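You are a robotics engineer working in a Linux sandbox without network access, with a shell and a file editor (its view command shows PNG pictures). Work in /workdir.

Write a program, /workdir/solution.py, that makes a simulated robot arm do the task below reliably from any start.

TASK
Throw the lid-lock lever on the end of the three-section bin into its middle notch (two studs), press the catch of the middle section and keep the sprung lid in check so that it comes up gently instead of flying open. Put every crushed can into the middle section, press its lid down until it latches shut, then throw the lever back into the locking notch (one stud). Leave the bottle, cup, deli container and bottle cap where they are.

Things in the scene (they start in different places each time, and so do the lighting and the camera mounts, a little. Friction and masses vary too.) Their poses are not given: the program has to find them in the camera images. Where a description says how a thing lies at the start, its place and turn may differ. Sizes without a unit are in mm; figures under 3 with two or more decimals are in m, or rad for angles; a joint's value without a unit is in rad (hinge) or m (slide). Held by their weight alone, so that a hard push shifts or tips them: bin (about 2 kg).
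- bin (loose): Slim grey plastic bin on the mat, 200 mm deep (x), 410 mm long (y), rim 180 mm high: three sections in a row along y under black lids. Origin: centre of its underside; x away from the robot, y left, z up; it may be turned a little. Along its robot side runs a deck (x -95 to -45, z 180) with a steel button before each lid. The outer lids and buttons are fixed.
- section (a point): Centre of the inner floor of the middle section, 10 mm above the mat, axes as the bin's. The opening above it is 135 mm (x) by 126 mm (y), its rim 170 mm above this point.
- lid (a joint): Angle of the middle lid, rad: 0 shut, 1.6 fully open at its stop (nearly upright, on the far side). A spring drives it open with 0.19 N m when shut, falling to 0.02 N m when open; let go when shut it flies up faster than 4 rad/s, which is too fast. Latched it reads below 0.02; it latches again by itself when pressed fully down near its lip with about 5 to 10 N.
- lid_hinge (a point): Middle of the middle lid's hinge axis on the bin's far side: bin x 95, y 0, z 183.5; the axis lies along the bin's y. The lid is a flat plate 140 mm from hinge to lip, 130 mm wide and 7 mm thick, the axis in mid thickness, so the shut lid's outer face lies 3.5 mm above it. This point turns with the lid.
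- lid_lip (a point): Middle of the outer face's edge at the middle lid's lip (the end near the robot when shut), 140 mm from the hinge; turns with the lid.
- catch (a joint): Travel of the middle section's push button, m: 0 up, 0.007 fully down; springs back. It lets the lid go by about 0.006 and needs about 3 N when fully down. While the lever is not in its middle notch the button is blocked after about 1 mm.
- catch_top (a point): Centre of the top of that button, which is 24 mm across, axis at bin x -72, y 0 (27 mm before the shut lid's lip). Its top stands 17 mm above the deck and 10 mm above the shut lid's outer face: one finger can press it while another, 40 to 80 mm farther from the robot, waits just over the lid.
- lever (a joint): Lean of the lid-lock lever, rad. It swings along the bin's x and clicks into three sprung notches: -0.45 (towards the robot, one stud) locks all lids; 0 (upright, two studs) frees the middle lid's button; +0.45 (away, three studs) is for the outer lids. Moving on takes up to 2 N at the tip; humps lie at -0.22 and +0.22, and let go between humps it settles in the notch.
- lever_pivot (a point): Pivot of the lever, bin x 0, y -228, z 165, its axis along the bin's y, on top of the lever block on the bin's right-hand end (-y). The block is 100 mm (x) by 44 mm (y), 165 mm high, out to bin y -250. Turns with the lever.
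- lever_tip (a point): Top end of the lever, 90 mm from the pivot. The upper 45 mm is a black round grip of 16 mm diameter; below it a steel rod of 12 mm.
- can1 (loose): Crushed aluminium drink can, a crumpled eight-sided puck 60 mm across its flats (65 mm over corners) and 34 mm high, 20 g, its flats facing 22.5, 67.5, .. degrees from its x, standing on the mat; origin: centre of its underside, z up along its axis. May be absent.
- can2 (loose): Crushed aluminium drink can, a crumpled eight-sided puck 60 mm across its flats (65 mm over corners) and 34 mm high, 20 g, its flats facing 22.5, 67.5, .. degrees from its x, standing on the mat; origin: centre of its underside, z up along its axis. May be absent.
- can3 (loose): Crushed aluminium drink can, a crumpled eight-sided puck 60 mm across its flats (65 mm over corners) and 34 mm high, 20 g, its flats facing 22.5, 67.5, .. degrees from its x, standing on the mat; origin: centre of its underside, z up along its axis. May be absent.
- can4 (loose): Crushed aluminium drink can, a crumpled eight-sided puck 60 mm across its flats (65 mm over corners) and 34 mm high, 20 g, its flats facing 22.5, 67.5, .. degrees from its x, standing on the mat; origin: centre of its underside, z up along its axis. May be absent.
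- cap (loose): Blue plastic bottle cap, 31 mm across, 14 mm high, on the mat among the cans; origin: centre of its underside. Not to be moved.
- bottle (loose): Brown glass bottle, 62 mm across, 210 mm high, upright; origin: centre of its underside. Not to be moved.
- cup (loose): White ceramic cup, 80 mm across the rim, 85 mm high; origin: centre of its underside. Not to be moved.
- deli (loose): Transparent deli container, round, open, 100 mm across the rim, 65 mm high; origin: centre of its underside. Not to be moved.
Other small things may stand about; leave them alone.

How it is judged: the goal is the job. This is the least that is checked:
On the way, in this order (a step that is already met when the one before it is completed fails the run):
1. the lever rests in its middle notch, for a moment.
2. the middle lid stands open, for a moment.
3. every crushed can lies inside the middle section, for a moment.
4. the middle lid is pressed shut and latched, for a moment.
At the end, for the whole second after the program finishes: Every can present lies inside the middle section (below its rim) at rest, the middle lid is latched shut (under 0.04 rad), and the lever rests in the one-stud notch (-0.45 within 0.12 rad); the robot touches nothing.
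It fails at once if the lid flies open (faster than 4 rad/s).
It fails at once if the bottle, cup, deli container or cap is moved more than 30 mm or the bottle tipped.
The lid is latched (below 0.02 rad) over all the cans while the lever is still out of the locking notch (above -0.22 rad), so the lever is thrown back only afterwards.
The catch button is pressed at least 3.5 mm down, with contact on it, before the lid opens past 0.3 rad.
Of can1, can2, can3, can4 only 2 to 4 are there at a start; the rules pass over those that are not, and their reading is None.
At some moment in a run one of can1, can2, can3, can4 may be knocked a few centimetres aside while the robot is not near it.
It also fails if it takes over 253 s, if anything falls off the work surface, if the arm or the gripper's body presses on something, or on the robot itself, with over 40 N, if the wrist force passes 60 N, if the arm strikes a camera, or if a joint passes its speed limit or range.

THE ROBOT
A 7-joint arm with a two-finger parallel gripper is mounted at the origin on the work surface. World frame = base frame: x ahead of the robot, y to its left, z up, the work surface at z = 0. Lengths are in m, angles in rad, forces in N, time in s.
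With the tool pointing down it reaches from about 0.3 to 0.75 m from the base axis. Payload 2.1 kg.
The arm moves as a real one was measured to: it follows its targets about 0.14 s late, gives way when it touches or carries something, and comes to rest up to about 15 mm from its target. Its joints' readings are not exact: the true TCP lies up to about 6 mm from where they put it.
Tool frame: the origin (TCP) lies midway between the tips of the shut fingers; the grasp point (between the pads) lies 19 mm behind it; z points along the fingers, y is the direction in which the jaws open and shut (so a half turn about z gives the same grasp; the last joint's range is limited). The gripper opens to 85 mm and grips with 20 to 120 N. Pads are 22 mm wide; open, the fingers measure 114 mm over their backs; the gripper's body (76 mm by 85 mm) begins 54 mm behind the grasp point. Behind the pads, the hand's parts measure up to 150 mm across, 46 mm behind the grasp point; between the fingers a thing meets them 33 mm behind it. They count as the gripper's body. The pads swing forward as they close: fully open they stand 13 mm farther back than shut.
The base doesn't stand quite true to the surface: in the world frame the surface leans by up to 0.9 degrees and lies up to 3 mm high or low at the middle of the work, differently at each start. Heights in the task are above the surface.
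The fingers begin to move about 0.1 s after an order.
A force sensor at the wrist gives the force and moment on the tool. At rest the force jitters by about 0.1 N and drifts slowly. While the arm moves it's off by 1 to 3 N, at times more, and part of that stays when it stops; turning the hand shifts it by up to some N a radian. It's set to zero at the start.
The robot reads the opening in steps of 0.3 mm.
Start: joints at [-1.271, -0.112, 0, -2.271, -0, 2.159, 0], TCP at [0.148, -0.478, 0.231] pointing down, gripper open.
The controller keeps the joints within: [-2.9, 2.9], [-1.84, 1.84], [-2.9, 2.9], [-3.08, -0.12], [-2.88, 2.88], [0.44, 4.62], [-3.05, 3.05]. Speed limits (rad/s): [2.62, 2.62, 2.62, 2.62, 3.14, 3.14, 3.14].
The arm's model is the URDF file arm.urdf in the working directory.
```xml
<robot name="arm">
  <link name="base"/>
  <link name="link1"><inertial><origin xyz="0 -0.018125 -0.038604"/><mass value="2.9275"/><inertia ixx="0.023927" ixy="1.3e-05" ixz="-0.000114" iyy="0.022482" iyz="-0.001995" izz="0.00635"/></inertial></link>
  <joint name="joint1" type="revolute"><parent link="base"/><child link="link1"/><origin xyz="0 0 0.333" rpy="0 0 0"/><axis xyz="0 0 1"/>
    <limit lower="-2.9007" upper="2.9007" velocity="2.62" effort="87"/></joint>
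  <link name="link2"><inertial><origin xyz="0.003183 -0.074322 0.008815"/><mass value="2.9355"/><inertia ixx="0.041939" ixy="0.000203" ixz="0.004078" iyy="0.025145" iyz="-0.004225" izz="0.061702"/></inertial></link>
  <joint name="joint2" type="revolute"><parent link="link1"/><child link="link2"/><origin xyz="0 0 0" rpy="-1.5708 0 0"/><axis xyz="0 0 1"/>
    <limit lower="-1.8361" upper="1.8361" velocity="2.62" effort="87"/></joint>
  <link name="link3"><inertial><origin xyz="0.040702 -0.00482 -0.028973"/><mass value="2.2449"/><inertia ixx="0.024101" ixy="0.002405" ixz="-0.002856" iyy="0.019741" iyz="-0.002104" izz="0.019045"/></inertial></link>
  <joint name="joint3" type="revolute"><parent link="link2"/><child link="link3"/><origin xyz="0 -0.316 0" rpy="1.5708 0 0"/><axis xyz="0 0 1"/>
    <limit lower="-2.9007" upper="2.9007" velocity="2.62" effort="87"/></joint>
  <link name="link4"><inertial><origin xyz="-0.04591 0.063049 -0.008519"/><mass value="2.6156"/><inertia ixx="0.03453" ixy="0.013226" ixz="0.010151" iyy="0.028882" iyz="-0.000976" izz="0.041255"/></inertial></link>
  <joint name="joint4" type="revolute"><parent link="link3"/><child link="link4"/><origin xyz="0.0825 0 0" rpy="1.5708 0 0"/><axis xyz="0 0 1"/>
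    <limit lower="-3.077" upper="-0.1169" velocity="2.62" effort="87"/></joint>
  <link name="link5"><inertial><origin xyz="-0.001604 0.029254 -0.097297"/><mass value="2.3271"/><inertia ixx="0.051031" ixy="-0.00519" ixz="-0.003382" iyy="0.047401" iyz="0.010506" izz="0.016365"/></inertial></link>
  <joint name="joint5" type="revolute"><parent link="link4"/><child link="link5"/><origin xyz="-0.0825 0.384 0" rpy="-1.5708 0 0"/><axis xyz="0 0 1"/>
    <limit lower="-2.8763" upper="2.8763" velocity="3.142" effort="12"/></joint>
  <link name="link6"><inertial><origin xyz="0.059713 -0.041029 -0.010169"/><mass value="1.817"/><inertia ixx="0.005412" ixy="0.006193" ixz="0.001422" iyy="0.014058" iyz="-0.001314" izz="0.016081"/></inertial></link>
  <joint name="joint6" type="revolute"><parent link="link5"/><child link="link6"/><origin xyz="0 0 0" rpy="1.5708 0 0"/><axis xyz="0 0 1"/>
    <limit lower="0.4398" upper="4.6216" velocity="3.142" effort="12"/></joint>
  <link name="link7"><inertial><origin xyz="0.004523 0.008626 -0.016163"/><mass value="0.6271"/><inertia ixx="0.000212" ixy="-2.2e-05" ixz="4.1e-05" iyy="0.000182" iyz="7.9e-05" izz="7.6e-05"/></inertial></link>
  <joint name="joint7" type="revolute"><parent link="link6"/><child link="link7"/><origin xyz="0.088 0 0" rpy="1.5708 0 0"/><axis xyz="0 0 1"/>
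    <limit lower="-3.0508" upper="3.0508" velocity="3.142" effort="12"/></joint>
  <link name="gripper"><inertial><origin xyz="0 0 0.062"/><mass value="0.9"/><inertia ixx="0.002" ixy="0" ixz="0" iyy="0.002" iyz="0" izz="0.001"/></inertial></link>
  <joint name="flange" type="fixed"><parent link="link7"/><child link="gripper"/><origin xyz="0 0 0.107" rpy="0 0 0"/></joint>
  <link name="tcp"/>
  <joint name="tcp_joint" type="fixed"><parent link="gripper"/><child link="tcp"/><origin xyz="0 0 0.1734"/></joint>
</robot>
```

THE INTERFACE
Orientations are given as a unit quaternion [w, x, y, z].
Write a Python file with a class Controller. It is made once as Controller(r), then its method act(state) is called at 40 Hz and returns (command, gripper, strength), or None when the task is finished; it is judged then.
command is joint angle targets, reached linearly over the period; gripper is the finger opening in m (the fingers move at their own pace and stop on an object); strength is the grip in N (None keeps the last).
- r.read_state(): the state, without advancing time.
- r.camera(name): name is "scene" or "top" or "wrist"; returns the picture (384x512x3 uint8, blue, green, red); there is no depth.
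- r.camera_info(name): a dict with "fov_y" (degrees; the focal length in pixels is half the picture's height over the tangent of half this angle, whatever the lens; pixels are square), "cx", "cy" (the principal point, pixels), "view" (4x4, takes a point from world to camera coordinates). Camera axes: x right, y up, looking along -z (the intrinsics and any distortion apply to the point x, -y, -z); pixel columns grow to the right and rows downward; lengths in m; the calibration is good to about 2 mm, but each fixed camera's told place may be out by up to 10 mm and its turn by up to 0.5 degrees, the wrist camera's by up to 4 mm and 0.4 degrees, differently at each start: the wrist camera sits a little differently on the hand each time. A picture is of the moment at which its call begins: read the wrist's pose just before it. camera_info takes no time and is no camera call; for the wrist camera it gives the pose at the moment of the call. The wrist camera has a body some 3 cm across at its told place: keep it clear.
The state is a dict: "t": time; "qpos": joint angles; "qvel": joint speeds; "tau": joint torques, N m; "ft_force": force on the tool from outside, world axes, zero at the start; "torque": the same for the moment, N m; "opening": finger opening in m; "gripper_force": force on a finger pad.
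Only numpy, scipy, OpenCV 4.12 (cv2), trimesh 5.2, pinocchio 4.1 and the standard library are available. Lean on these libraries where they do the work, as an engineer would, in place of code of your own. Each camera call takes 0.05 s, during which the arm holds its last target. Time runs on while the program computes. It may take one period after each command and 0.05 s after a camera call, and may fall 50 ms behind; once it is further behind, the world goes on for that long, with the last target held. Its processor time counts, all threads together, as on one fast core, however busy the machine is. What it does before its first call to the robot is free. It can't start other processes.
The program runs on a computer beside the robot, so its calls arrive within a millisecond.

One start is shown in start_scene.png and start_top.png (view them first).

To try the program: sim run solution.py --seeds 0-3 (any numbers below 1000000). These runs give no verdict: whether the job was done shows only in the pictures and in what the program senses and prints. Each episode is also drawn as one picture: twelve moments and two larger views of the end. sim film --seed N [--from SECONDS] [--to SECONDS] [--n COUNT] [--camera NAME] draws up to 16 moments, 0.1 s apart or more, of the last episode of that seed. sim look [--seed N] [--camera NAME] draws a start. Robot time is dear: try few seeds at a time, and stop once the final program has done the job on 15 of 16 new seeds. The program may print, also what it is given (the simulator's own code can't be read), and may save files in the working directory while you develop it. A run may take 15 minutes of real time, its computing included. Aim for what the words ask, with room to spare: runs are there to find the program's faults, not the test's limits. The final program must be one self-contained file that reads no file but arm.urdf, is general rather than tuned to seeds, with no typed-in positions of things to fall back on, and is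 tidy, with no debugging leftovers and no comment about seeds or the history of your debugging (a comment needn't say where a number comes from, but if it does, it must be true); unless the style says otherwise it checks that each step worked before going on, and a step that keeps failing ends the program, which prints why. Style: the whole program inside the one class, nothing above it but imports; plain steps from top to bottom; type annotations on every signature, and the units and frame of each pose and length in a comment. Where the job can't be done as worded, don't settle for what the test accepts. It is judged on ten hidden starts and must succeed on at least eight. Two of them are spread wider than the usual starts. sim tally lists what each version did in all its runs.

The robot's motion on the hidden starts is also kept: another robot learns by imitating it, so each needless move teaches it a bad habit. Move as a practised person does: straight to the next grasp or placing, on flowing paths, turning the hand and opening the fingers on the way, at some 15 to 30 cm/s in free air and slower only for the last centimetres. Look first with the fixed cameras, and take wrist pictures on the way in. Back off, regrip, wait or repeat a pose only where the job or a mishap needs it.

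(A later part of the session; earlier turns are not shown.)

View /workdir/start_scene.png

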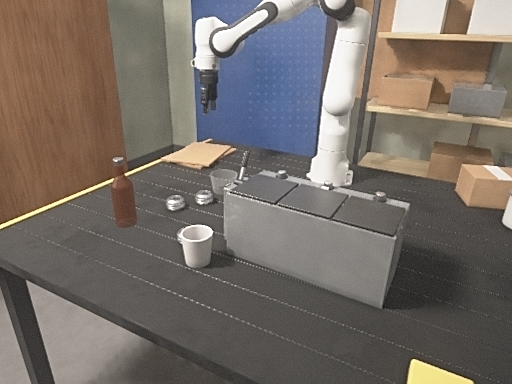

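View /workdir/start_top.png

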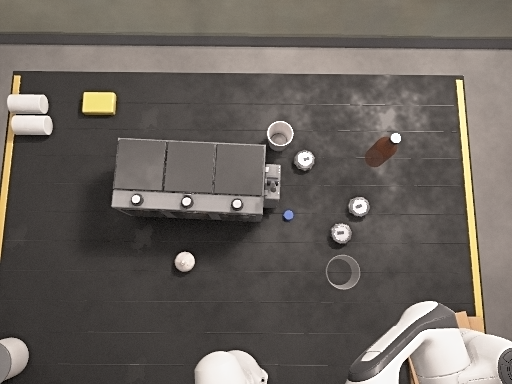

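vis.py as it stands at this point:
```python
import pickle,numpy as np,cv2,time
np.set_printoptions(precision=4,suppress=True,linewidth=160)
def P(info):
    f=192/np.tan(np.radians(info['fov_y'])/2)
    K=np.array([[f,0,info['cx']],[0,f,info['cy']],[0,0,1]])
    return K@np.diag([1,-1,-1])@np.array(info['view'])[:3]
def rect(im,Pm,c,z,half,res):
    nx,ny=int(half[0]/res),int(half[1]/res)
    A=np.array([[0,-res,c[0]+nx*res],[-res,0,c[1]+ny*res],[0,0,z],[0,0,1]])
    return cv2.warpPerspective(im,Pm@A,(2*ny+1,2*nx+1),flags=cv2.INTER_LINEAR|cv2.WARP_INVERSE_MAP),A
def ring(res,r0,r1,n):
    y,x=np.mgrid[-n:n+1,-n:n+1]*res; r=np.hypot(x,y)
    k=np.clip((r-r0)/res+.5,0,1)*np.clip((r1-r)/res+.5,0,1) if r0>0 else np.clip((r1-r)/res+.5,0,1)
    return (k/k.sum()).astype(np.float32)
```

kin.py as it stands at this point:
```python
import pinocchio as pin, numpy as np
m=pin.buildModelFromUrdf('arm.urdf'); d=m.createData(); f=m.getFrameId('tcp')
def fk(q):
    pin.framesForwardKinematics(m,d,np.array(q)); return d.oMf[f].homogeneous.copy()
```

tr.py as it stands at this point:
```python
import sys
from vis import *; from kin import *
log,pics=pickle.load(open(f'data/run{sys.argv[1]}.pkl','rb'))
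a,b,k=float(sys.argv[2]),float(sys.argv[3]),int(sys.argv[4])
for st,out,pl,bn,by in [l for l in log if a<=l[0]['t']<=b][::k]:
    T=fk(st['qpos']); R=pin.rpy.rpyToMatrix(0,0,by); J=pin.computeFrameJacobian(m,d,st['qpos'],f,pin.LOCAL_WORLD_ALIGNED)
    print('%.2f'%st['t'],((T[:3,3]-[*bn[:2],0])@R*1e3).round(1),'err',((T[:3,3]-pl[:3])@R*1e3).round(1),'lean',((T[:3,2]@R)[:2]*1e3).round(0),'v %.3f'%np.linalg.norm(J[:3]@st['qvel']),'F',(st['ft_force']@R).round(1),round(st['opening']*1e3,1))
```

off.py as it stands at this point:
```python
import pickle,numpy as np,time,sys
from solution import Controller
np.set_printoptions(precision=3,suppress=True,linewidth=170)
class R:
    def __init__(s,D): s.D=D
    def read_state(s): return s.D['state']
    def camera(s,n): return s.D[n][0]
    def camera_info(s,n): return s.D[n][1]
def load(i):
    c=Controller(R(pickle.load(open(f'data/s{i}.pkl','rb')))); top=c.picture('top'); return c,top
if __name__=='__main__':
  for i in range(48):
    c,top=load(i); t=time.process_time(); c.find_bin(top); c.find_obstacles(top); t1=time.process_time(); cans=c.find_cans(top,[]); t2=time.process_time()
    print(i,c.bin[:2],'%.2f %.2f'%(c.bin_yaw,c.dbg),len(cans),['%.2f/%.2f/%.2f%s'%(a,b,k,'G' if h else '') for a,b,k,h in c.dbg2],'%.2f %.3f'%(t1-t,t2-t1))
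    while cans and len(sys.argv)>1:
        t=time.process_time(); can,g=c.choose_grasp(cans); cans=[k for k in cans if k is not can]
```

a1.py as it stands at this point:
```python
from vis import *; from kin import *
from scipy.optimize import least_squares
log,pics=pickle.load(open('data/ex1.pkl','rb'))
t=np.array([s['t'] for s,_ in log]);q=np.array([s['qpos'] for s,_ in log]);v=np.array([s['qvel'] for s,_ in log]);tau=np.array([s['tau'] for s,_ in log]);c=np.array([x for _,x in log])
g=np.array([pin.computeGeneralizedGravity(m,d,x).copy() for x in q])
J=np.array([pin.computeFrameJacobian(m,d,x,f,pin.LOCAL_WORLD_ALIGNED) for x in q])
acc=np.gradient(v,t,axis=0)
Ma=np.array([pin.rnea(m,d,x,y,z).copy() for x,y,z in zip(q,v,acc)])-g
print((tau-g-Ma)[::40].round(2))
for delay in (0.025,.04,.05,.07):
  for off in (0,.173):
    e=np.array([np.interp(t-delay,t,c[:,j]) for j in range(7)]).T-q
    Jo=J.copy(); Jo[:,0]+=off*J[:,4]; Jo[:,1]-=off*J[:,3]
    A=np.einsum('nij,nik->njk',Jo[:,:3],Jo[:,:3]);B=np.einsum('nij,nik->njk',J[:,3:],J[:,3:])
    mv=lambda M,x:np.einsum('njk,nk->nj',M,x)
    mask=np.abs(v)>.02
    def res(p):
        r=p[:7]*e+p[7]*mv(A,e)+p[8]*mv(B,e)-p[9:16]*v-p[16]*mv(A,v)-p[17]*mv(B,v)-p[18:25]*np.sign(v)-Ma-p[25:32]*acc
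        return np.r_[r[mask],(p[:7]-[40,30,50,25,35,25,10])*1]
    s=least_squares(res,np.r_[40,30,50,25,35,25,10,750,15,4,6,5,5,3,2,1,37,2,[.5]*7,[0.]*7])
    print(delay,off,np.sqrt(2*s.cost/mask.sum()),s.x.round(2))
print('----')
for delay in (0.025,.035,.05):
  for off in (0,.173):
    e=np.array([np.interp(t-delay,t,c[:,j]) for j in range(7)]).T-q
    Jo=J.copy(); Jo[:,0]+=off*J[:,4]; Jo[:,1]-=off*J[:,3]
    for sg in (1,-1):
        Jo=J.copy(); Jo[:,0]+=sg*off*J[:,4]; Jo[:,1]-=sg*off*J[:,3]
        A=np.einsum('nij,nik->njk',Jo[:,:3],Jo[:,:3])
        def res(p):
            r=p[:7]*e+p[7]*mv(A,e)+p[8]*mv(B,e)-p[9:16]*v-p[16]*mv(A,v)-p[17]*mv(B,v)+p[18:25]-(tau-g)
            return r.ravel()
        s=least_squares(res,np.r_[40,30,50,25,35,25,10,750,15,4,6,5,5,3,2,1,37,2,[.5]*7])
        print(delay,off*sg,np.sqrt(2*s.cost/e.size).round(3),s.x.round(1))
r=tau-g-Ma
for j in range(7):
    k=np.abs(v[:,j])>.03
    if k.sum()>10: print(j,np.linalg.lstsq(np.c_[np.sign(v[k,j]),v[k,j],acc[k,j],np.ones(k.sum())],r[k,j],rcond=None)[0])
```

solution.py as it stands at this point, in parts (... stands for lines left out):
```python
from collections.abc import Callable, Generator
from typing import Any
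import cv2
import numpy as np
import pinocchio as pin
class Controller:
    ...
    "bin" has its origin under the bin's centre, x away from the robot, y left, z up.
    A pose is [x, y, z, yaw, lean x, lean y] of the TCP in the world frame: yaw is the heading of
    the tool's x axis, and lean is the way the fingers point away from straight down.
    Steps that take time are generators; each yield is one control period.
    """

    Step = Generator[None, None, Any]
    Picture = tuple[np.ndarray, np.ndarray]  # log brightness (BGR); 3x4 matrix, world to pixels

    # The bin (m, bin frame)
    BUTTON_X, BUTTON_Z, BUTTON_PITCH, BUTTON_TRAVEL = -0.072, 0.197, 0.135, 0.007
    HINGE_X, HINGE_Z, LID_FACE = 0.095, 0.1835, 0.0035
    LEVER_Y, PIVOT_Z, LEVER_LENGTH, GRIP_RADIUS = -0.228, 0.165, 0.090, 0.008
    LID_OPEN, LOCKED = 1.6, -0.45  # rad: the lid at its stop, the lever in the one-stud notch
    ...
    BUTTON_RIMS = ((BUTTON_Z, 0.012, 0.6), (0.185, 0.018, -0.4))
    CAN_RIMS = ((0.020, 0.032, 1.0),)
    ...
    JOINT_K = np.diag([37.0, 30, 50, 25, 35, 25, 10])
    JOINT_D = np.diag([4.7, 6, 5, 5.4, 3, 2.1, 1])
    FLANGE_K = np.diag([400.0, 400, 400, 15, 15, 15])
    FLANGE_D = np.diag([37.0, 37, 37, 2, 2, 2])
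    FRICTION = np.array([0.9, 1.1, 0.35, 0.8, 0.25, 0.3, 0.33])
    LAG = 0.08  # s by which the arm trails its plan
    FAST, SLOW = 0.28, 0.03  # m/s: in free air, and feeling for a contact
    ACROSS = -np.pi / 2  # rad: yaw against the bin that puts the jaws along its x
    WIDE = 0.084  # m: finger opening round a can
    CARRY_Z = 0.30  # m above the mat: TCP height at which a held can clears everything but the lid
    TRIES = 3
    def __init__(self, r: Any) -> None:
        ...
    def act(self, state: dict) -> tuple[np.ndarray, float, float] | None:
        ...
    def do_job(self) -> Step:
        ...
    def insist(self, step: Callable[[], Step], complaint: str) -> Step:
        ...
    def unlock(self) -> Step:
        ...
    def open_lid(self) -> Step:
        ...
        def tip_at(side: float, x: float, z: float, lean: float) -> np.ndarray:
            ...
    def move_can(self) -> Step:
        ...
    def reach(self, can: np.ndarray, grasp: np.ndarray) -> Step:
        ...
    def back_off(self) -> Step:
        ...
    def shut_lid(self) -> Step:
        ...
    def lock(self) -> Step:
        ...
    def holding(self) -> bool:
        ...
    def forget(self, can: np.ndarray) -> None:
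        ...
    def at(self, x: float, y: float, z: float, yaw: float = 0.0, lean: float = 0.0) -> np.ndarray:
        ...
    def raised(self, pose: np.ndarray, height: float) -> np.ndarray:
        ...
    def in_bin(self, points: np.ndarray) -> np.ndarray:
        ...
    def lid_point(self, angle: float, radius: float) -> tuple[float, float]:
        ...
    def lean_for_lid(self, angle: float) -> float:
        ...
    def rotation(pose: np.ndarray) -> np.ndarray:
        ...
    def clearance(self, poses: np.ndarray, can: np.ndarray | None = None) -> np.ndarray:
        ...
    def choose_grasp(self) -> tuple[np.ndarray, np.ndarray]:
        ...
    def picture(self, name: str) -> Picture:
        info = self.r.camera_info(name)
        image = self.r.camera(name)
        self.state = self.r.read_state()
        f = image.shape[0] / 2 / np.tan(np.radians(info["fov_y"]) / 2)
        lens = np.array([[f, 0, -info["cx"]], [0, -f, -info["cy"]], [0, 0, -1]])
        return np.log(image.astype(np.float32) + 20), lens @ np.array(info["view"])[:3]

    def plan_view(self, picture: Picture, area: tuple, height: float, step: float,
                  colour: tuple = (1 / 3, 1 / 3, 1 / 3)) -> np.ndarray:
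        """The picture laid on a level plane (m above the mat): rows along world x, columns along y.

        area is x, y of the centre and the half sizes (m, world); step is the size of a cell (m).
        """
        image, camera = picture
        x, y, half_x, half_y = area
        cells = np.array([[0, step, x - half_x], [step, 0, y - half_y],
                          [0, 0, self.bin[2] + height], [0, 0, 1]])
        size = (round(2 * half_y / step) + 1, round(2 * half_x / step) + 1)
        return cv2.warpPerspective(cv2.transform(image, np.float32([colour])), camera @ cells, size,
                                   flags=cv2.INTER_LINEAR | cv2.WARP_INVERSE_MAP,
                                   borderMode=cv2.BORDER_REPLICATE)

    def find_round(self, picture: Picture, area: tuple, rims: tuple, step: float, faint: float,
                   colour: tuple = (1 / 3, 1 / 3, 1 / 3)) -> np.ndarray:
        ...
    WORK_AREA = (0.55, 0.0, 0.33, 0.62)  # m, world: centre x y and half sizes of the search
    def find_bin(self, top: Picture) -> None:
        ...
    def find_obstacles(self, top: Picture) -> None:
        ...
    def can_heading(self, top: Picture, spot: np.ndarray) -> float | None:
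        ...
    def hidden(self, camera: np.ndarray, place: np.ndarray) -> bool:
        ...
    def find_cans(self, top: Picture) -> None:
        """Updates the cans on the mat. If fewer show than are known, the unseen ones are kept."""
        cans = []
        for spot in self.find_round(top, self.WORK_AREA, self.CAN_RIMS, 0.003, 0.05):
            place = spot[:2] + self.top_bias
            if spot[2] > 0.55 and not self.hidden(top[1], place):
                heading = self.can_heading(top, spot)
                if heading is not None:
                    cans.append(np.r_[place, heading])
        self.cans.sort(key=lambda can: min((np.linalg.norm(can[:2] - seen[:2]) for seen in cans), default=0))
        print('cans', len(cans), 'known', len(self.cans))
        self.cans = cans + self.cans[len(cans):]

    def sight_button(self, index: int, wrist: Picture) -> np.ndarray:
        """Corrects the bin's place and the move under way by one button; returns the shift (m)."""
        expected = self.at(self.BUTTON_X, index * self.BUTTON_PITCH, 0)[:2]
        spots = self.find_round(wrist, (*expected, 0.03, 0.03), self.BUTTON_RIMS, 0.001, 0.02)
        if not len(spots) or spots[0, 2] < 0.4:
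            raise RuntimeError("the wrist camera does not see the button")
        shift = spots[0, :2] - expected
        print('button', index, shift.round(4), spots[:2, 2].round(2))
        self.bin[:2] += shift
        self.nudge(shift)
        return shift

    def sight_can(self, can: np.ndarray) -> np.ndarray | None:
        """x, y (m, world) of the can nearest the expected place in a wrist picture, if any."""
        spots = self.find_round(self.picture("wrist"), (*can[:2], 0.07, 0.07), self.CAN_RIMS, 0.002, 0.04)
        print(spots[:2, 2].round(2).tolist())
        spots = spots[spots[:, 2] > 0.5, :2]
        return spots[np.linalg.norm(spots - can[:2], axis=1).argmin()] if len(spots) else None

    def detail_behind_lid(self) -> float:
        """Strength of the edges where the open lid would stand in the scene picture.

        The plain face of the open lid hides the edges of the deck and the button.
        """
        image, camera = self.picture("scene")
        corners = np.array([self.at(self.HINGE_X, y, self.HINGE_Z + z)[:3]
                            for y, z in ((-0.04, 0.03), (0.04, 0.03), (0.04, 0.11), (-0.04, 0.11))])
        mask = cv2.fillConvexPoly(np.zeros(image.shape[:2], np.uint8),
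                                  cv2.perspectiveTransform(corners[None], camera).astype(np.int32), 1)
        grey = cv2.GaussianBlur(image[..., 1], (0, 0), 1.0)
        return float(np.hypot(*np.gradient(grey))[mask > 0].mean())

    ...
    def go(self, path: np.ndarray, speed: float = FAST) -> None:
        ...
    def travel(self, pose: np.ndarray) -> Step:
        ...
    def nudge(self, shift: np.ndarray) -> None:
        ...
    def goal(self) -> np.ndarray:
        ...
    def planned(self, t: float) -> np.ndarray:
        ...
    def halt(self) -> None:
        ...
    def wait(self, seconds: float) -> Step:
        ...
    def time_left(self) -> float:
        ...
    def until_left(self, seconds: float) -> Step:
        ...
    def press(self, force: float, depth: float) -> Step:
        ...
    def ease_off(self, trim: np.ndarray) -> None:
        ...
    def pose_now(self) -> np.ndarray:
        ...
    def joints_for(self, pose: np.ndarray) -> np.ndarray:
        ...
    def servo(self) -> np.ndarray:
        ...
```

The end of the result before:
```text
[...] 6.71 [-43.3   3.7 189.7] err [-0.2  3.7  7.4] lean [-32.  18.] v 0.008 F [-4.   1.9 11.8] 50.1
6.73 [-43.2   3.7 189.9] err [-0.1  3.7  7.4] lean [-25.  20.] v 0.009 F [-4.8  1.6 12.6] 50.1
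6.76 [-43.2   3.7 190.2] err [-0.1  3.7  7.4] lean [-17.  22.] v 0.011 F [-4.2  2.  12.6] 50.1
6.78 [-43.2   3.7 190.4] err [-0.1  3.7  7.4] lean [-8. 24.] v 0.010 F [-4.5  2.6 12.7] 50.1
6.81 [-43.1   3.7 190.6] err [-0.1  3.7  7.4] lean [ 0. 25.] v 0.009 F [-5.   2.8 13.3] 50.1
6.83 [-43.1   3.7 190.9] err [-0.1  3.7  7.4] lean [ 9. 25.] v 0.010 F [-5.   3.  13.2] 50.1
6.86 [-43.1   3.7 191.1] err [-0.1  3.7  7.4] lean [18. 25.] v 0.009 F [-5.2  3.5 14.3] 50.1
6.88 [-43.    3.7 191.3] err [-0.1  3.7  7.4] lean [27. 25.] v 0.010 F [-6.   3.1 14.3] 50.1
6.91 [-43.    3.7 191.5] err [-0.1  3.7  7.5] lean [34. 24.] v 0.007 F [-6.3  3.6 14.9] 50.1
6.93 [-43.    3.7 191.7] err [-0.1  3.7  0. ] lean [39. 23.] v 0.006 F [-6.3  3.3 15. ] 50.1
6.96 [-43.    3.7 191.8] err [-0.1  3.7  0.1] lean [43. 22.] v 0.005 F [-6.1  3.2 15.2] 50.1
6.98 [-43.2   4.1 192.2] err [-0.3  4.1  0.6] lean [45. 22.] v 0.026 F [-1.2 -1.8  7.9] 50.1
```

```bash
cd /workdir; cat > chk.py <<'E'
import sys
from vis import *; from kin import *
rows=[]
for s in sys.argv[1:]:
    log,pics=pickle.load(open(f'data/run{s}.pkl','rb'))
    t=np.array([l[0]['t'] for l in log]); v=np.array([l[0]['qvel'] for l in log]); q=np.array([l[0]['qpos'] for l in log]); F=np.array([l[0]['ft_force'] for l in log])
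    dt=np.diff(t); print(s,'gaps',[(round(float(t[i]),2),round(float(dt[i]),3)) for i in np.nonzero(dt>.08)[0]])
    k=np.unravel_index(abs(v).argmax(),v.shape); print('  vmax',t[k[0]],k[1],v[k],q[k[0]],'qrange',q.min(0).round(2),q.max(0).round(2))
    Fn=np.linalg.norm(F-np.array([np.median(F[max(0,i-60):i+60],0) for i in range(len(F))]),axis=1); on=Fn>4.5
    print('  contacts',[(round(float(t[i]),2),round(float(Fn[i:i+12].max()),1)) for i in np.nonzero(on)[0] if not on[max(0,i-8):i].any()])
    W=[p for p in pics if p[0]=='wrist']; W=[W[1]]+W[-5:]
    rows.append(np.hstack([cv2.resize(p[3],None,fx=.66,fy=.66,interpolation=cv2.INTER_AREA) for p in W]))
cv2.imwrite('m.png',np.vstack(rows))
E
python3 chk.py 7 22 39
```

View /workdir/m.png

View /workdir/pics/film_52_7.png

```text
7 gaps [(0.0, 0.658), (5.11, 0.125), (8.73, 0.242), (16.55, 0.167), (18.92, 0.183), (23.18, 0.133)]
  vmax 18.4917 3 1.6242206909756776 [-0.1573  0.2385  0.006  -1.6097  0.0212  1.7234  0.1473] qrange [-1.27 -0.45 -0.01 -2.5  -0.02  1.63 -0.89] [ 0.27  0.81  0.01 -1.29  0.04  2.56  1.98]
  contacts [(3.68, 6.6), (6.33, 11.6), (12.53, 18.6), (27.08, 9.8), (29.61, 4.7)]
22 gaps [(0.0, 0.575), (5.5, 0.15), (9.3, 0.208), (16.46, 0.2), (24.96, 0.142), (31.6, 0.133)]
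  vmax 9.9083 6 -1.4547577397847868 [ 0.129   0.1668 -0.0005 -1.7384 -0.0198  2.2149  1.3996] qrange [-1.27 -0.26 -0.01 -2.35 -0.05  1.76 -0.97] [ 0.24  0.68  0.01 -1.43  0.06  2.66  1.71]
  contacts [(4.08, 4.9), (6.95, 11.3), (35.51, 9.0), (38.08, 4.5)]
39 gaps [(0.0, 0.35), (9.15, 0.125), (12.2, 0.125), (17.68, 0.125), (21.27, 0.133), (26.71, 0.192)]
  vmax 11.1 6 -0.8867338434925481 [-0.1704 -0.3778 -0.0008 -2.3202  0.0221  2.0385  0.9548] qrange [-1.27 -0.56 -0.01 -2.58 -0.22  1.67 -1.07] [ 0.62  0.82  0.   -1.24  0.04  2.73  2.2 ]
  contacts [(4.1, 5.7), (6.75, 10.3), (30.62, 9.2), (33.15, 5.0)]
```

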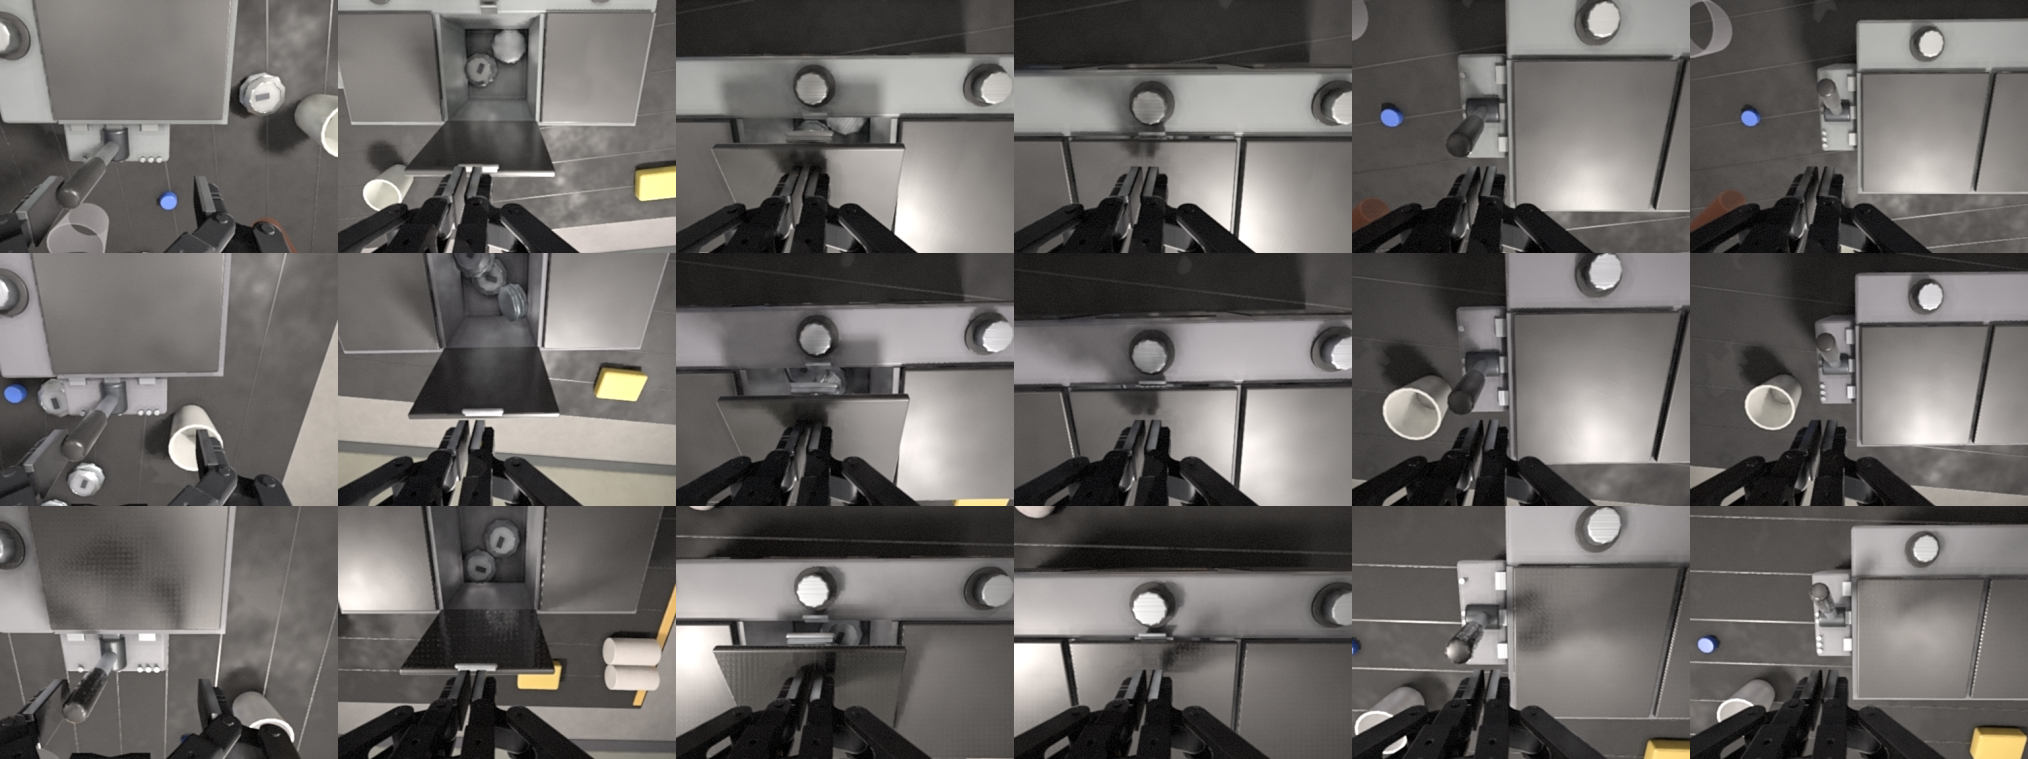

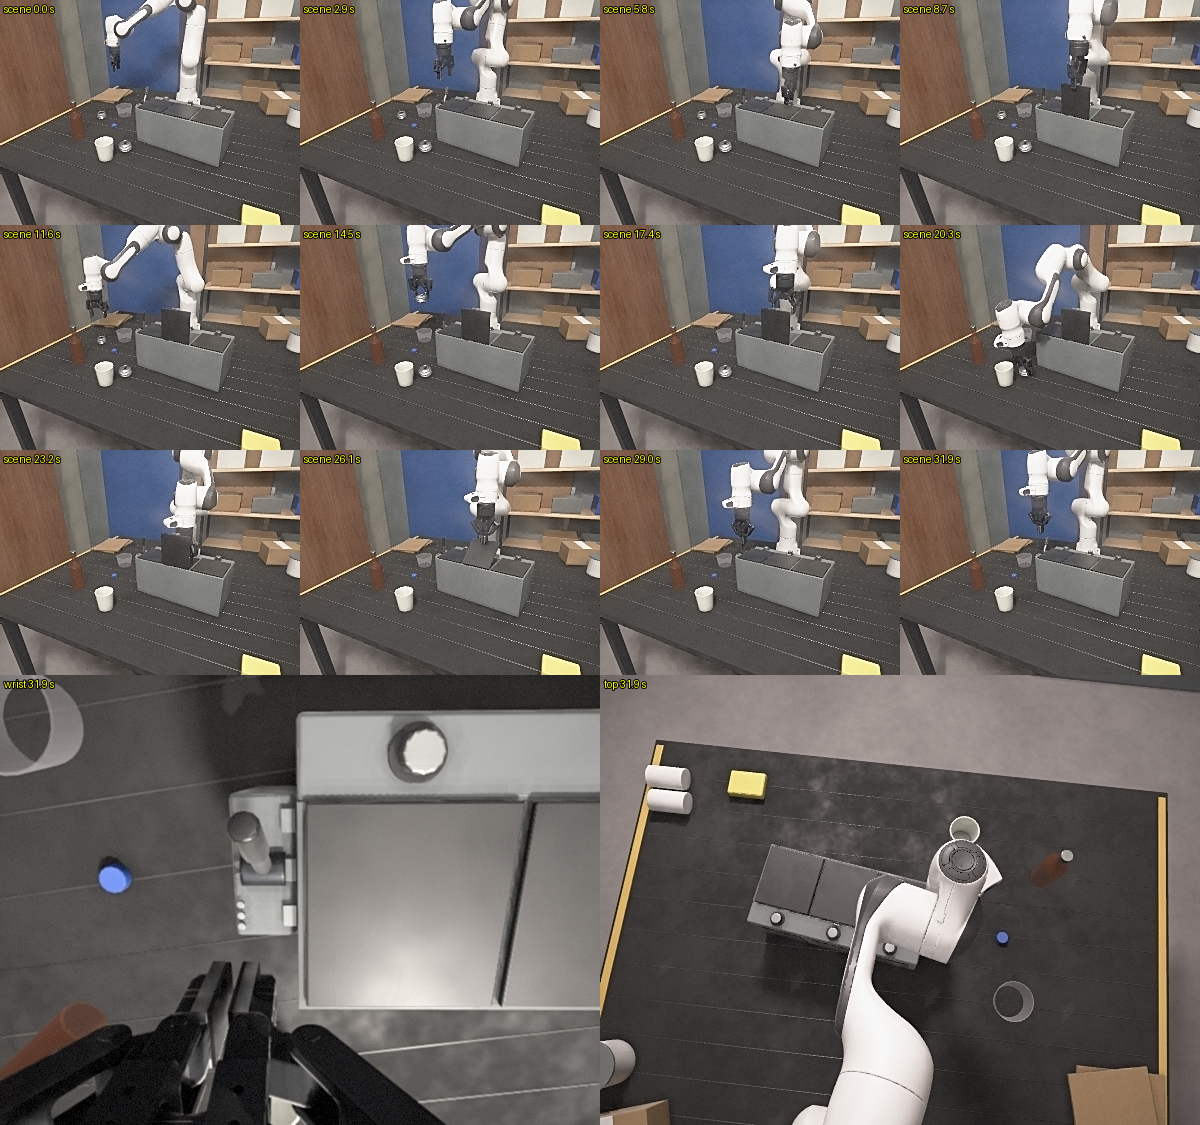

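```bash
cd /workdir; python3 tr.py 7 12 12.9 2; python3 tr.py 7 17.2 19.4 4; cat > t5.py <<'E'
from off import *
import cv2
def ctl(p):
    n,st,info,im,bn,by=p
    c=Controller(R({'state':st,n:(im,info)})); c.bin=bn.copy(); c.bin_yaw=by; return c,c.picture(n)
if __name__=='__main__':
  log,pics=pickle.load(open('data/run7.pkl','rb'))
  for p in pics:
    c,pic=ctl(p); t=time.process_time(); pic=c.picture(p[0]); t1=time.process_time()
    if p[0]=='wrist':
        c.find_round(pic,(.4,0,.03,.03),c.BUTTON_RIMS,.001,.02); t2=time.process_time(); c.find_round(pic,(.4,0,.07,.07),c.CAN_RIMS,.002,.02); print('%.4f %.4f %.4f'%(t1-t,t2-t1,time.process_time()-t2))
    if p[0]=='top':
        c.find_cans(pic); t2=time.process_time()
        if c.cans: c.choose_grasp()
        t3=time.process_time(); c.servo(); print('top %.4f %.4f %.4f %.4f'%(t1-t,t2-t1,t3-t2,time.process_time()-t3))
E
python3 t5.py
```

```text
12.00 [  -3.2 -568.7   53.4] err [0.4 0.3 1.7] lean [4. 1.] v 0.214 F [-1.1  0.4 -0.9] 83.9
12.05 [  -3.3 -568.6   43.2] err [0.6 0.4 0.7] lean [4. 1.] v 0.200 F [-1.4  1.  -0.8] 83.9
12.10 [  -3.6 -568.4   33.8] err [ 0.6  0.6 -0.4] lean [4. 1.] v 0.174 F [-0.9  0.5 -1.4] 83.9
12.15 [  -4.  -568.1   26. ] err [ 0.4  0.9 -1.7] lean [3. 1.] v 0.136 F [-1.1  0.5 -1.2] 83.9
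12.20 [  -4.4 -567.7   20. ] err [-0.   1.3 -3. ] lean [3. 2.] v 0.107 F [-0.6  0.4 -0.6] 83.9
12.25 [  -4.9 -567.4   15.1] err [-0.5  1.6 -3.8] lean [2. 3.] v 0.090 F [-0.6  0.3  0.2] 83.9
12.30 [  -5.1 -567.1   11.1] err [-0.7  1.9 -3.9] lean [1. 3.] v 0.071 F [-0.8  0.4 -0.8] 83.9
12.35 [  -5.2 -567.1    8.5] err [-0.8  1.9 -3.8] lean [1. 3.] v 0.031 F [-0.9  0.  -1.3] 83.9
12.40 [  -5.1 -567.1    7.8] err [-0.7  1.9 -3.7] lean [1. 3.] v 0.003 F [-1.   0.3 -0.6] 78.4
12.45 [  -4.9 -567.3    8. ] err [-0.5  1.7 -3.5] lean [2. 3.] v 0.009 F [-0.8 -0.1  0.3] 71.8
12.50 [  -4.8 -567.4    8.1] err [-0.4  1.6 -3.4] lean [2. 3.] v 0.014 F [-1.6 -0.9  1.1] 64.6
12.55 [  -4.5 -567.7    8.9] err [-0.1  1.3 -2.6] lean [2. 2.] v 0.028 F [-0.8  0.3  0.1] 60.8
12.60 [  -4.  -568.2    9.8] err [ 0.4  0.8 -1.7] lean [4. 1.] v 0.013 F [-0.5  0.1 -0.2] 60.8
12.65 [  -3.8 -568.5   10. ] err [ 0.6  0.5 -1.5] lean [4. 1.] v 0.001 F [-0.8  0.6  0. ] 60.8
12.70 [  -3.8 -568.5   10. ] err [ 0.6  0.5 -1.5] lean [4. 1.] v 0.003 F [-1.1  0.4 -0.3] 60.8
12.75 [  -3.9 -568.6   10. ] err [ 0.5  0.5 -1.5] lean [4. 1.] v 0.004 F [-0.9  0.4 -0.4] 60.8
12.80 [  -3.9 -568.6   10.4] err [ 0.5  0.4 -1.6] lean [4. 1.] v 0.015 F [-0.7  0.4 -1. ] 60.8
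12.85 [  -4.  -568.5   12. ] err [ 0.4  0.5 -1.9] lean [3. 1.] v 0.051 F [-1.3  0.8 -2.1] 60.8
12.90 [  -4.  -568.6   15.8] err [ 0.4  0.4 -2.2] lean [3. 2.] v 0.101 F [-1.3  0.8 -1.6] 60.8
17.22 [ 16.5  -0.2 227. ] err [ 1.5 -0.2 -3.1] lean [-1. -1.] v 0.292 F [ 0.5 -0.4  0.8] 74.0
17.32 [ 16.2  -0.5 256.3] err [ 1.2 -0.5 -1.8] lean [-2. -1.] v 0.290 F [ 0.6 -0.2  0.8] 74.0
17.42 [ 15.5  -1.5 282.6] err [ 0.5 -1.   0. ] lean [-3. -2.] v 0.228 F [-0.6  0.5  1.4] 79.8
17.52 [ 15.3  -8.2 300. ] err [ 0.3 -1.8  2.1] lean [-3. -2.] v 0.163 F [-1.3  1.7  0.1] 83.9
17.62 [ 15.6 -24.3 306.8] err [ 0.6 -1.7  3.6] lean [-2. -2.] v 0.208 F [-0.   1.5  0.8] 83.9
17.72 [ 15.6 -48.8 306.9] err [ 0.6 -1.2  3.4] lean [-2. -2.] v 0.275 F [-0.1  1.1 -0.2] 83.9
17.82 [ 15.2 -76.8 305.3] err [ 0.2 -1.2  1.8] lean [-2. -2.] v 0.285 F [ 0.1  0.2 -1.5] 83.9
17.92 [  15.1 -104.   303.6] err [-1.  -1.6  0.1] lean [-5. -2.] v 0.255 F [-1.1  0.5 -0.7] 83.9
18.02 [  21.6 -126.6  302.8] err [-2.1 -2.2 -0.7] lean [-7. -3.] v 0.223 F [-1.3 -1.   1.5] 83.9
18.12 [  36.5 -143.   303.2] err [-4.3 -3.  -0.3] lean [-18.  -3.] v 0.235 F [-2.7 -0.3 -0.7] 83.9
18.22 [  59.2 -154.7  305.7] err [-5.9 -3.   2.2] lean [-41.  -2.] v 0.274 F [-0.  -0.5  0.7] 83.9
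18.32 [  85.8 -164.3  308.6] err [-4.9 -1.4  5.1] lean [-70.   5.] v 0.292 F [-2.  -0.1  0.1] 83.9
18.42 [ 113.9 -173.9  309. ] err [-2.5  0.2  5.7] lean [-100.   15.] v 0.299 F [-1.2  0.8  1.2] 83.9
18.52 [ 141.7 -184.3  303.4] err [-0.4  0.9  4. ] lean [-133.   26.] v 0.313 F [0.5 0.3 2.7] 83.9
18.62 [ 167.4 -194.9  287.6] err [1.3 0.8 1.7] lean [-165.   37.] v 0.329 F [ 1.9 -0.2  0.3] 83.9
18.72 [ 187.1 -203.4  263.7] err [ 4.1 -0.3  1. ] lean [-185.   44.] v 0.309 F [ 1.2 -0.5  0.3] 83.9
18.82 [ 196.8 -207.9  236.5] err [ 6.6 -1.8  1.5] lean [-193.   47.] v 0.301 F [ 2.2 -0.2  2.3] 83.9
18.92 [ 197.8 -208.9  205. ] err [ 6.6 -2.3 -1.9] lean [-196.   48.] v 0.325 F [-0.7  1.5  1.9] 83.9
19.18 [ 190.8 -208.4  148. ] err [-1.6 -2.1 13.5] lean [-202.   49.] v 0.211 F [ 0.6 -0.5  2.5] 83.9
19.32 [ 194.6 -206.5  102.2] err [-1.  -1.1  9.7] lean [-186.   50.] v 0.358 F [ 0.3 -0.4  0.9] 83.9
cans 2 known 0
grasp [ 0.397 -0.448  0.008  0.053  0.     0.   ] room 0.251
top 0.0036 0.0853 0.0098 0.0017
0.0016 0.0212 0.0115
0.0015 0.0200 0.0104
0.0028 0.0216 0.0111
cans 2 known 0
grasp [ 0.397 -0.447  0.012  0.038  0.     0.   ] room 0.152
top 0.0014 0.0554 0.0069 0.0010
0.0016 0.0212 0.0109
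0.0016 0.0217 0.0113
cans 1 known 0
grasp [ 0.643 -0.119  0.012 -1.171 -0.078  0.184] room 0.04
top 0.0016 0.0538 0.0035 0.0011
0.0017 0.0210 0.0110
0.0020 0.0213 0.0112
cans 0 known 0
top 0.0016 0.0496 0.0000 0.0013
0.0016 0.0214 0.0114
0.0016 0.0221 0.0112
0.0022 0.0225 0.0123
0.0017 0.0204 0.0120
0.0024 0.0279 0.0125
```

```bash
cd /workdir; cat > a2.py <<'E'
from vis import *; from kin import *
from solution import Controller as C
fl=m.getFrameId('gripper')
for s in (22,39):
  log,_=pickle.load(open(f'data/run{s}.pkl','rb'))
  t=np.array([l[0]['t'] for l in log]);q=np.array([l[0]['qpos'] for l in log]);v=np.array([l[0]['qvel'] for l in log]);c=np.array([l[1][0] for l in log]);F=np.array([l[0]['ft_force'] for l in log])
  a=np.gradient(v,t,axis=0); dt=np.r_[np.diff(t),0]; ok=np.convolve(dt>.03,np.ones(11),'same')==0; ok&=(t>9.5)&(t<t[-1]-6)
  J=np.array([pin.computeFrameJacobian(m,d,x,fl,pin.LOCAL_WORLD_ALIGNED) for x in q])
  K=C.JOINT_K+J.transpose(0,2,1)@C.FLANGE_K@J; D=C.JOINT_D+J.transpose(0,2,1)@C.FLANGE_D@J
  Ma=np.array([pin.rnea(m,d,x,y,z).copy()-pin.computeGeneralizedGravity(m,d,x) for x,y,z in zip(q,v,a)])
  mv=lambda M,x:np.einsum('njk,nk->nj',M,x)
  for dl in (.03,.04,.05,.06,.07):
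    e=np.array([np.interp(t-dl,t,c[:,j]) for j in range(7)]).T-q
    r=mv(K,e)-mv(D,v)-Ma; out=[]
    for j in (0,1,3,5,6):
        k=ok&(abs(v[:,j])>.04); A=np.c_[np.sign(v[k,j]),v[k,j],a[k,j],np.ones(k.sum())]; x=np.linalg.lstsq(A,r[k,j],rcond=None)[0]; out.append(np.r_[x,(A@x-r[k,j]).std()].round(2))
    print(s,dl,*out)
E
python3 a2.py
python3 - <<'E'
s=open('/workdir/solution.py').read()
s=s.replace("# log brightness (BGR); 3x4 matrix, world to pixels","# the image; the 3x4 matrix from world (m) to pixels")
s=s.replace("return np.log(image.astype(np.float32) + 20), lens @","return image, lens @")
s=s.replace('''        return cv2.warpPerspective(cv2.transform(image, np.float32([colour])), camera @ cells, size,
                                   flags=cv2.INTER_LINEAR | cv2.WARP_INVERSE_MAP,
                                   borderMode=cv2.BORDER_REPLICATE)
''','''        view = cv2.warpPerspective(image, camera @ cells, size, borderMode=cv2.BORDER_REPLICATE,
                                   flags=cv2.INTER_LINEAR | cv2.WARP_INVERSE_MAP)
        return cv2.transform(cv2.LUT(view, self.LOG), np.float32([colour]))
''')
s=s.replace("    TRIES = 3\n","    TRIES = 3\n    LOG = np.log(np.arange(256, dtype=np.float32) + 20)  # pixel value to log brightness\n")
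s=s.replace("cv2.GaussianBlur(image[..., 1], (0, 0), 1.0)","cv2.GaussianBlur(self.LOG[image[..., 1]], (0, 0), 1.0)")
s=s.replace("self.BUTTON_RIMS, 0.001, 0.02)","self.BUTTON_RIMS, 0.0015, 0.03)").replace("self.CAN_RIMS, 0.003, 0.05)","self.CAN_RIMS, 0.004, 0.06)")
s=s.replace('''    def detail_behind_lid(''','''    def lever_notch(self, wrist: Picture) -> float:
        """Lean (rad) of the notch in which the outline of the lever's grip best fits the picture."""
        image, camera = wrist
        dv, du = np.gradient(cv2.GaussianBlur(self.LOG[image[..., 1]], (0, 0), 1.2))
        turn = np.linspace(0, 2 * np.pi, 24, endpoint=False)
        across, sideways = self.GRIP_RADIUS * np.cos(turn), self.GRIP_RADIUS * np.sin(turn)
        shifts = np.mgrid[-9:10, -9:10].reshape(2, -1).T  # pixels allowed for the calibration
        fits = {}
        for lean in (self.LOCKED, 0.0, -self.LOCKED):
            c, s = np.cos(lean), np.sin(lean)
            grip = np.vstack([np.c_[r * s + across * c, self.LEVER_Y + sideways,
                                    self.PIVOT_Z + r * c - across * s] for r in (0.045, 0.090)])
            grip = self.bin + grip @ pin.rpy.rpyToMatrix(0.0, 0.0, self.bin_yaw).T
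            hull = cv2.convexHull(cv2.perspectiveTransform(grip[None], camera).astype(np.float32))[:, 0]
            sides = np.roll(hull, -1, axis=0) - hull
            points = np.rint(np.linspace(hull, hull + sides, 8, endpoint=False)[..., None, :] + shifts)
            u, v = np.clip(points, 0, [image.shape[1] - 1, image.shape[0] - 1]).astype(int).transpose(3, 0, 1, 2)
            gu, gv, (su, sv) = du[v, u], dv[v, u], sides.T[:, :, None]
            match = (abs(gu * sv - gv * su) - abs(gu * su + gv * sv)) / np.sqrt(gu**2 + gv**2 + 0.015**2)
            fits[lean] = match.mean(axis=0).sum(axis=0).max() / np.linalg.norm(sides, axis=1).sum()
        print('lever', np.round(list(fits.values()), 2))
        return max(fits, key=fits.get)

    def lid_is_down(self, wrist: Picture) -> bool:
        """Whether the strip just behind the shut lid's lip is plain; a lid ajar shows its edge there."""
        image, camera = wrist
        strip = np.array([[self.at(x, y, self.HINGE_Z + self.LID_FACE)[:3] for y in np.linspace(-0.05, 0.05, 15)]
                          for x in np.linspace(-0.037, -0.021, 17)])
        pixels = cv2.perspectiveTransform(strip, camera).astype(np.float32)
        grey = self.LOG[cv2.remap(image[..., 1], pixels, None, cv2.INTER_LINEAR)]
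        edge = np.median(np.ptp(grey, axis=0))
        print('lid edge', edge)
        return bool(edge < 0.3)

    def detail_behind_lid(''')
open('/workdir/solution.py','w').write(s)
E
cat > t6.py <<'E'
from t5 import *
for s in sys.argv[1:]:
    log,pics=pickle.load(open(f'data/run{s}.pkl','rb')); W=[p for p in pics if p[0]=='wrist']; print('seed',s)
    for k in (0,1,-2,-1):
        c,pic=ctl(W[k]); t=time.process_time(); c.lever_notch(pic)
    print(time.process_time()-t)
    for k in (-4,-3):
        c,pic=ctl(W[k]); c.sight_button(0,pic); c.lid_is_down(pic)
E
python3 t6.py 7 22 39; python3 off.py | grep -v '^cans' | cut -c1-150 | head -50
```

```text
22 0.03 [ 1.22  2.26  0.32 -0.44  0.22] [ 1.55  1.84  0.33 -1.56  0.48] [1.03 0.64 0.38 0.71 0.34] [0.33 0.25 0.09 0.05 0.07] [0.34 0.34 0.08 0.02 0.02]
22 0.04 [ 1.13  0.83  0.13 -0.46  0.18] [ 1.48  0.69  0.22 -1.53  0.32] [0.92 0.3  0.23 0.69 0.15] [0.34 0.13 0.06 0.05 0.03] [0.37 0.13 0.05 0.03 0.01]
22 0.05 [ 1.03 -0.59 -0.06 -0.48  0.18] [ 1.41 -0.46  0.1  -1.5   0.35] [ 0.82 -0.03  0.07  0.66  0.19] [0.35 0.   0.04 0.04 0.04] [ 0.41 -0.09  0.03  0.03  0.01]
22 0.06 [ 0.94 -2.05 -0.22 -0.5   0.21] [ 1.32 -1.57 -0.02 -1.47  0.52] [ 0.69 -0.35 -0.06  0.63  0.38] [ 0.35 -0.11  0.03  0.04  0.08] [ 0.45 -0.31  0.01  0.03  0.03]
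22 0.07 [ 0.85 -3.5  -0.39 -0.52  0.27] [ 1.24 -2.68 -0.13 -1.43  0.75] [ 0.56 -0.67 -0.19  0.6   0.58] [ 0.35 -0.22  0.01  0.04  0.12] [ 0.48 -0.52 -0.    0.04  0.04]
39 0.03 [ 1.44  1.55  0.19 -0.27  0.24] [ 1.73  0.94  0.31 -1.52  0.49] [1.07 0.39 0.36 0.72 0.32] [0.36 0.2  0.08 0.03 0.06] [0.33 0.32 0.07 0.02 0.04]
39 0.04 [ 1.17  0.68  0.02 -0.29  0.19] [ 1.55  0.41  0.23 -1.48  0.34] [0.95 0.17 0.22 0.69 0.14] [0.36 0.09 0.06 0.03 0.04] [0.37 0.12 0.05 0.02 0.01]
39 0.05 [ 0.9  -0.2  -0.15 -0.31  0.2 ] [ 1.38 -0.13  0.15 -1.45  0.37] [ 0.83 -0.04  0.08  0.66  0.17] [ 0.35 -0.01  0.05  0.02  0.05] [ 0.41 -0.08  0.03  0.03  0.02]
39 0.06 [ 0.64 -1.07 -0.3  -0.33  0.24] [ 1.19 -0.64  0.06 -1.41  0.54] [ 0.68 -0.23 -0.04  0.63  0.34] [ 0.35 -0.12  0.04  0.02  0.08] [ 0.44 -0.27  0.02  0.04  0.04]
39 0.07 [ 0.37 -1.95 -0.45 -0.35  0.31] [ 1.   -1.15 -0.02 -1.37  0.76] [ 0.53 -0.43 -0.16  0.6   0.53] [ 0.34 -0.22  0.03  0.02  0.11] [ 0.48 -0.47  0.    0.05  0.06]
seed 7
lever [0.54 0.21 0.08]
lever [0.25 0.23 0.12]
lever [0.21 0.59 0.24]
lever [0.52 0.23 0.18]
0.021282526000000024
button 0 [0.002 0.001] [0.88 0.34]
lid edge 0.6931472
button 0 [0.002 0.001] [0.8  0.25]
lid edge 0.07669258
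seed 22
lever [0.47 0.13 0.11]
lever [0.25 0.53 0.13]
lever [0.13 0.58 0.27]
lever [0.46 0.16 0.18]
0.016330759000000028
button 0 [-0.002  0.003] [0.86 0.29]
lid edge 0.8418925
button 0 [-0.002  0.003] [0.78 0.28]
lid edge 0.089445114
seed 39
lever [0.53 0.25 0.12]
lever [0.14 0.52 0.12]
lever [0.16 0.49 0.23]
lever [0.47 0.25 0.13]
0.014209962999999881
button 0 [-0.001  0.003] [0.82 0.32]
lid edge 1.1176608
button 0 [-0.001  0.003] [0.76 0.32]
lid edge 0.30346584
Traceback (most recent call last):
  File "/workdir/off.py", line 13, in <module>
    c,top=load(i); t=time.process_time(); c.find_bin(top); c.find_obstacles(top); t1=time.process_time(); cans=c.find_cans(top,[]); t2=time.process_time()
                                                                                                               ~~~~~~~~~~~^^^^^^^^
TypeError: Controller.find_cans() takes 2 positional arguments but 3 were given
```

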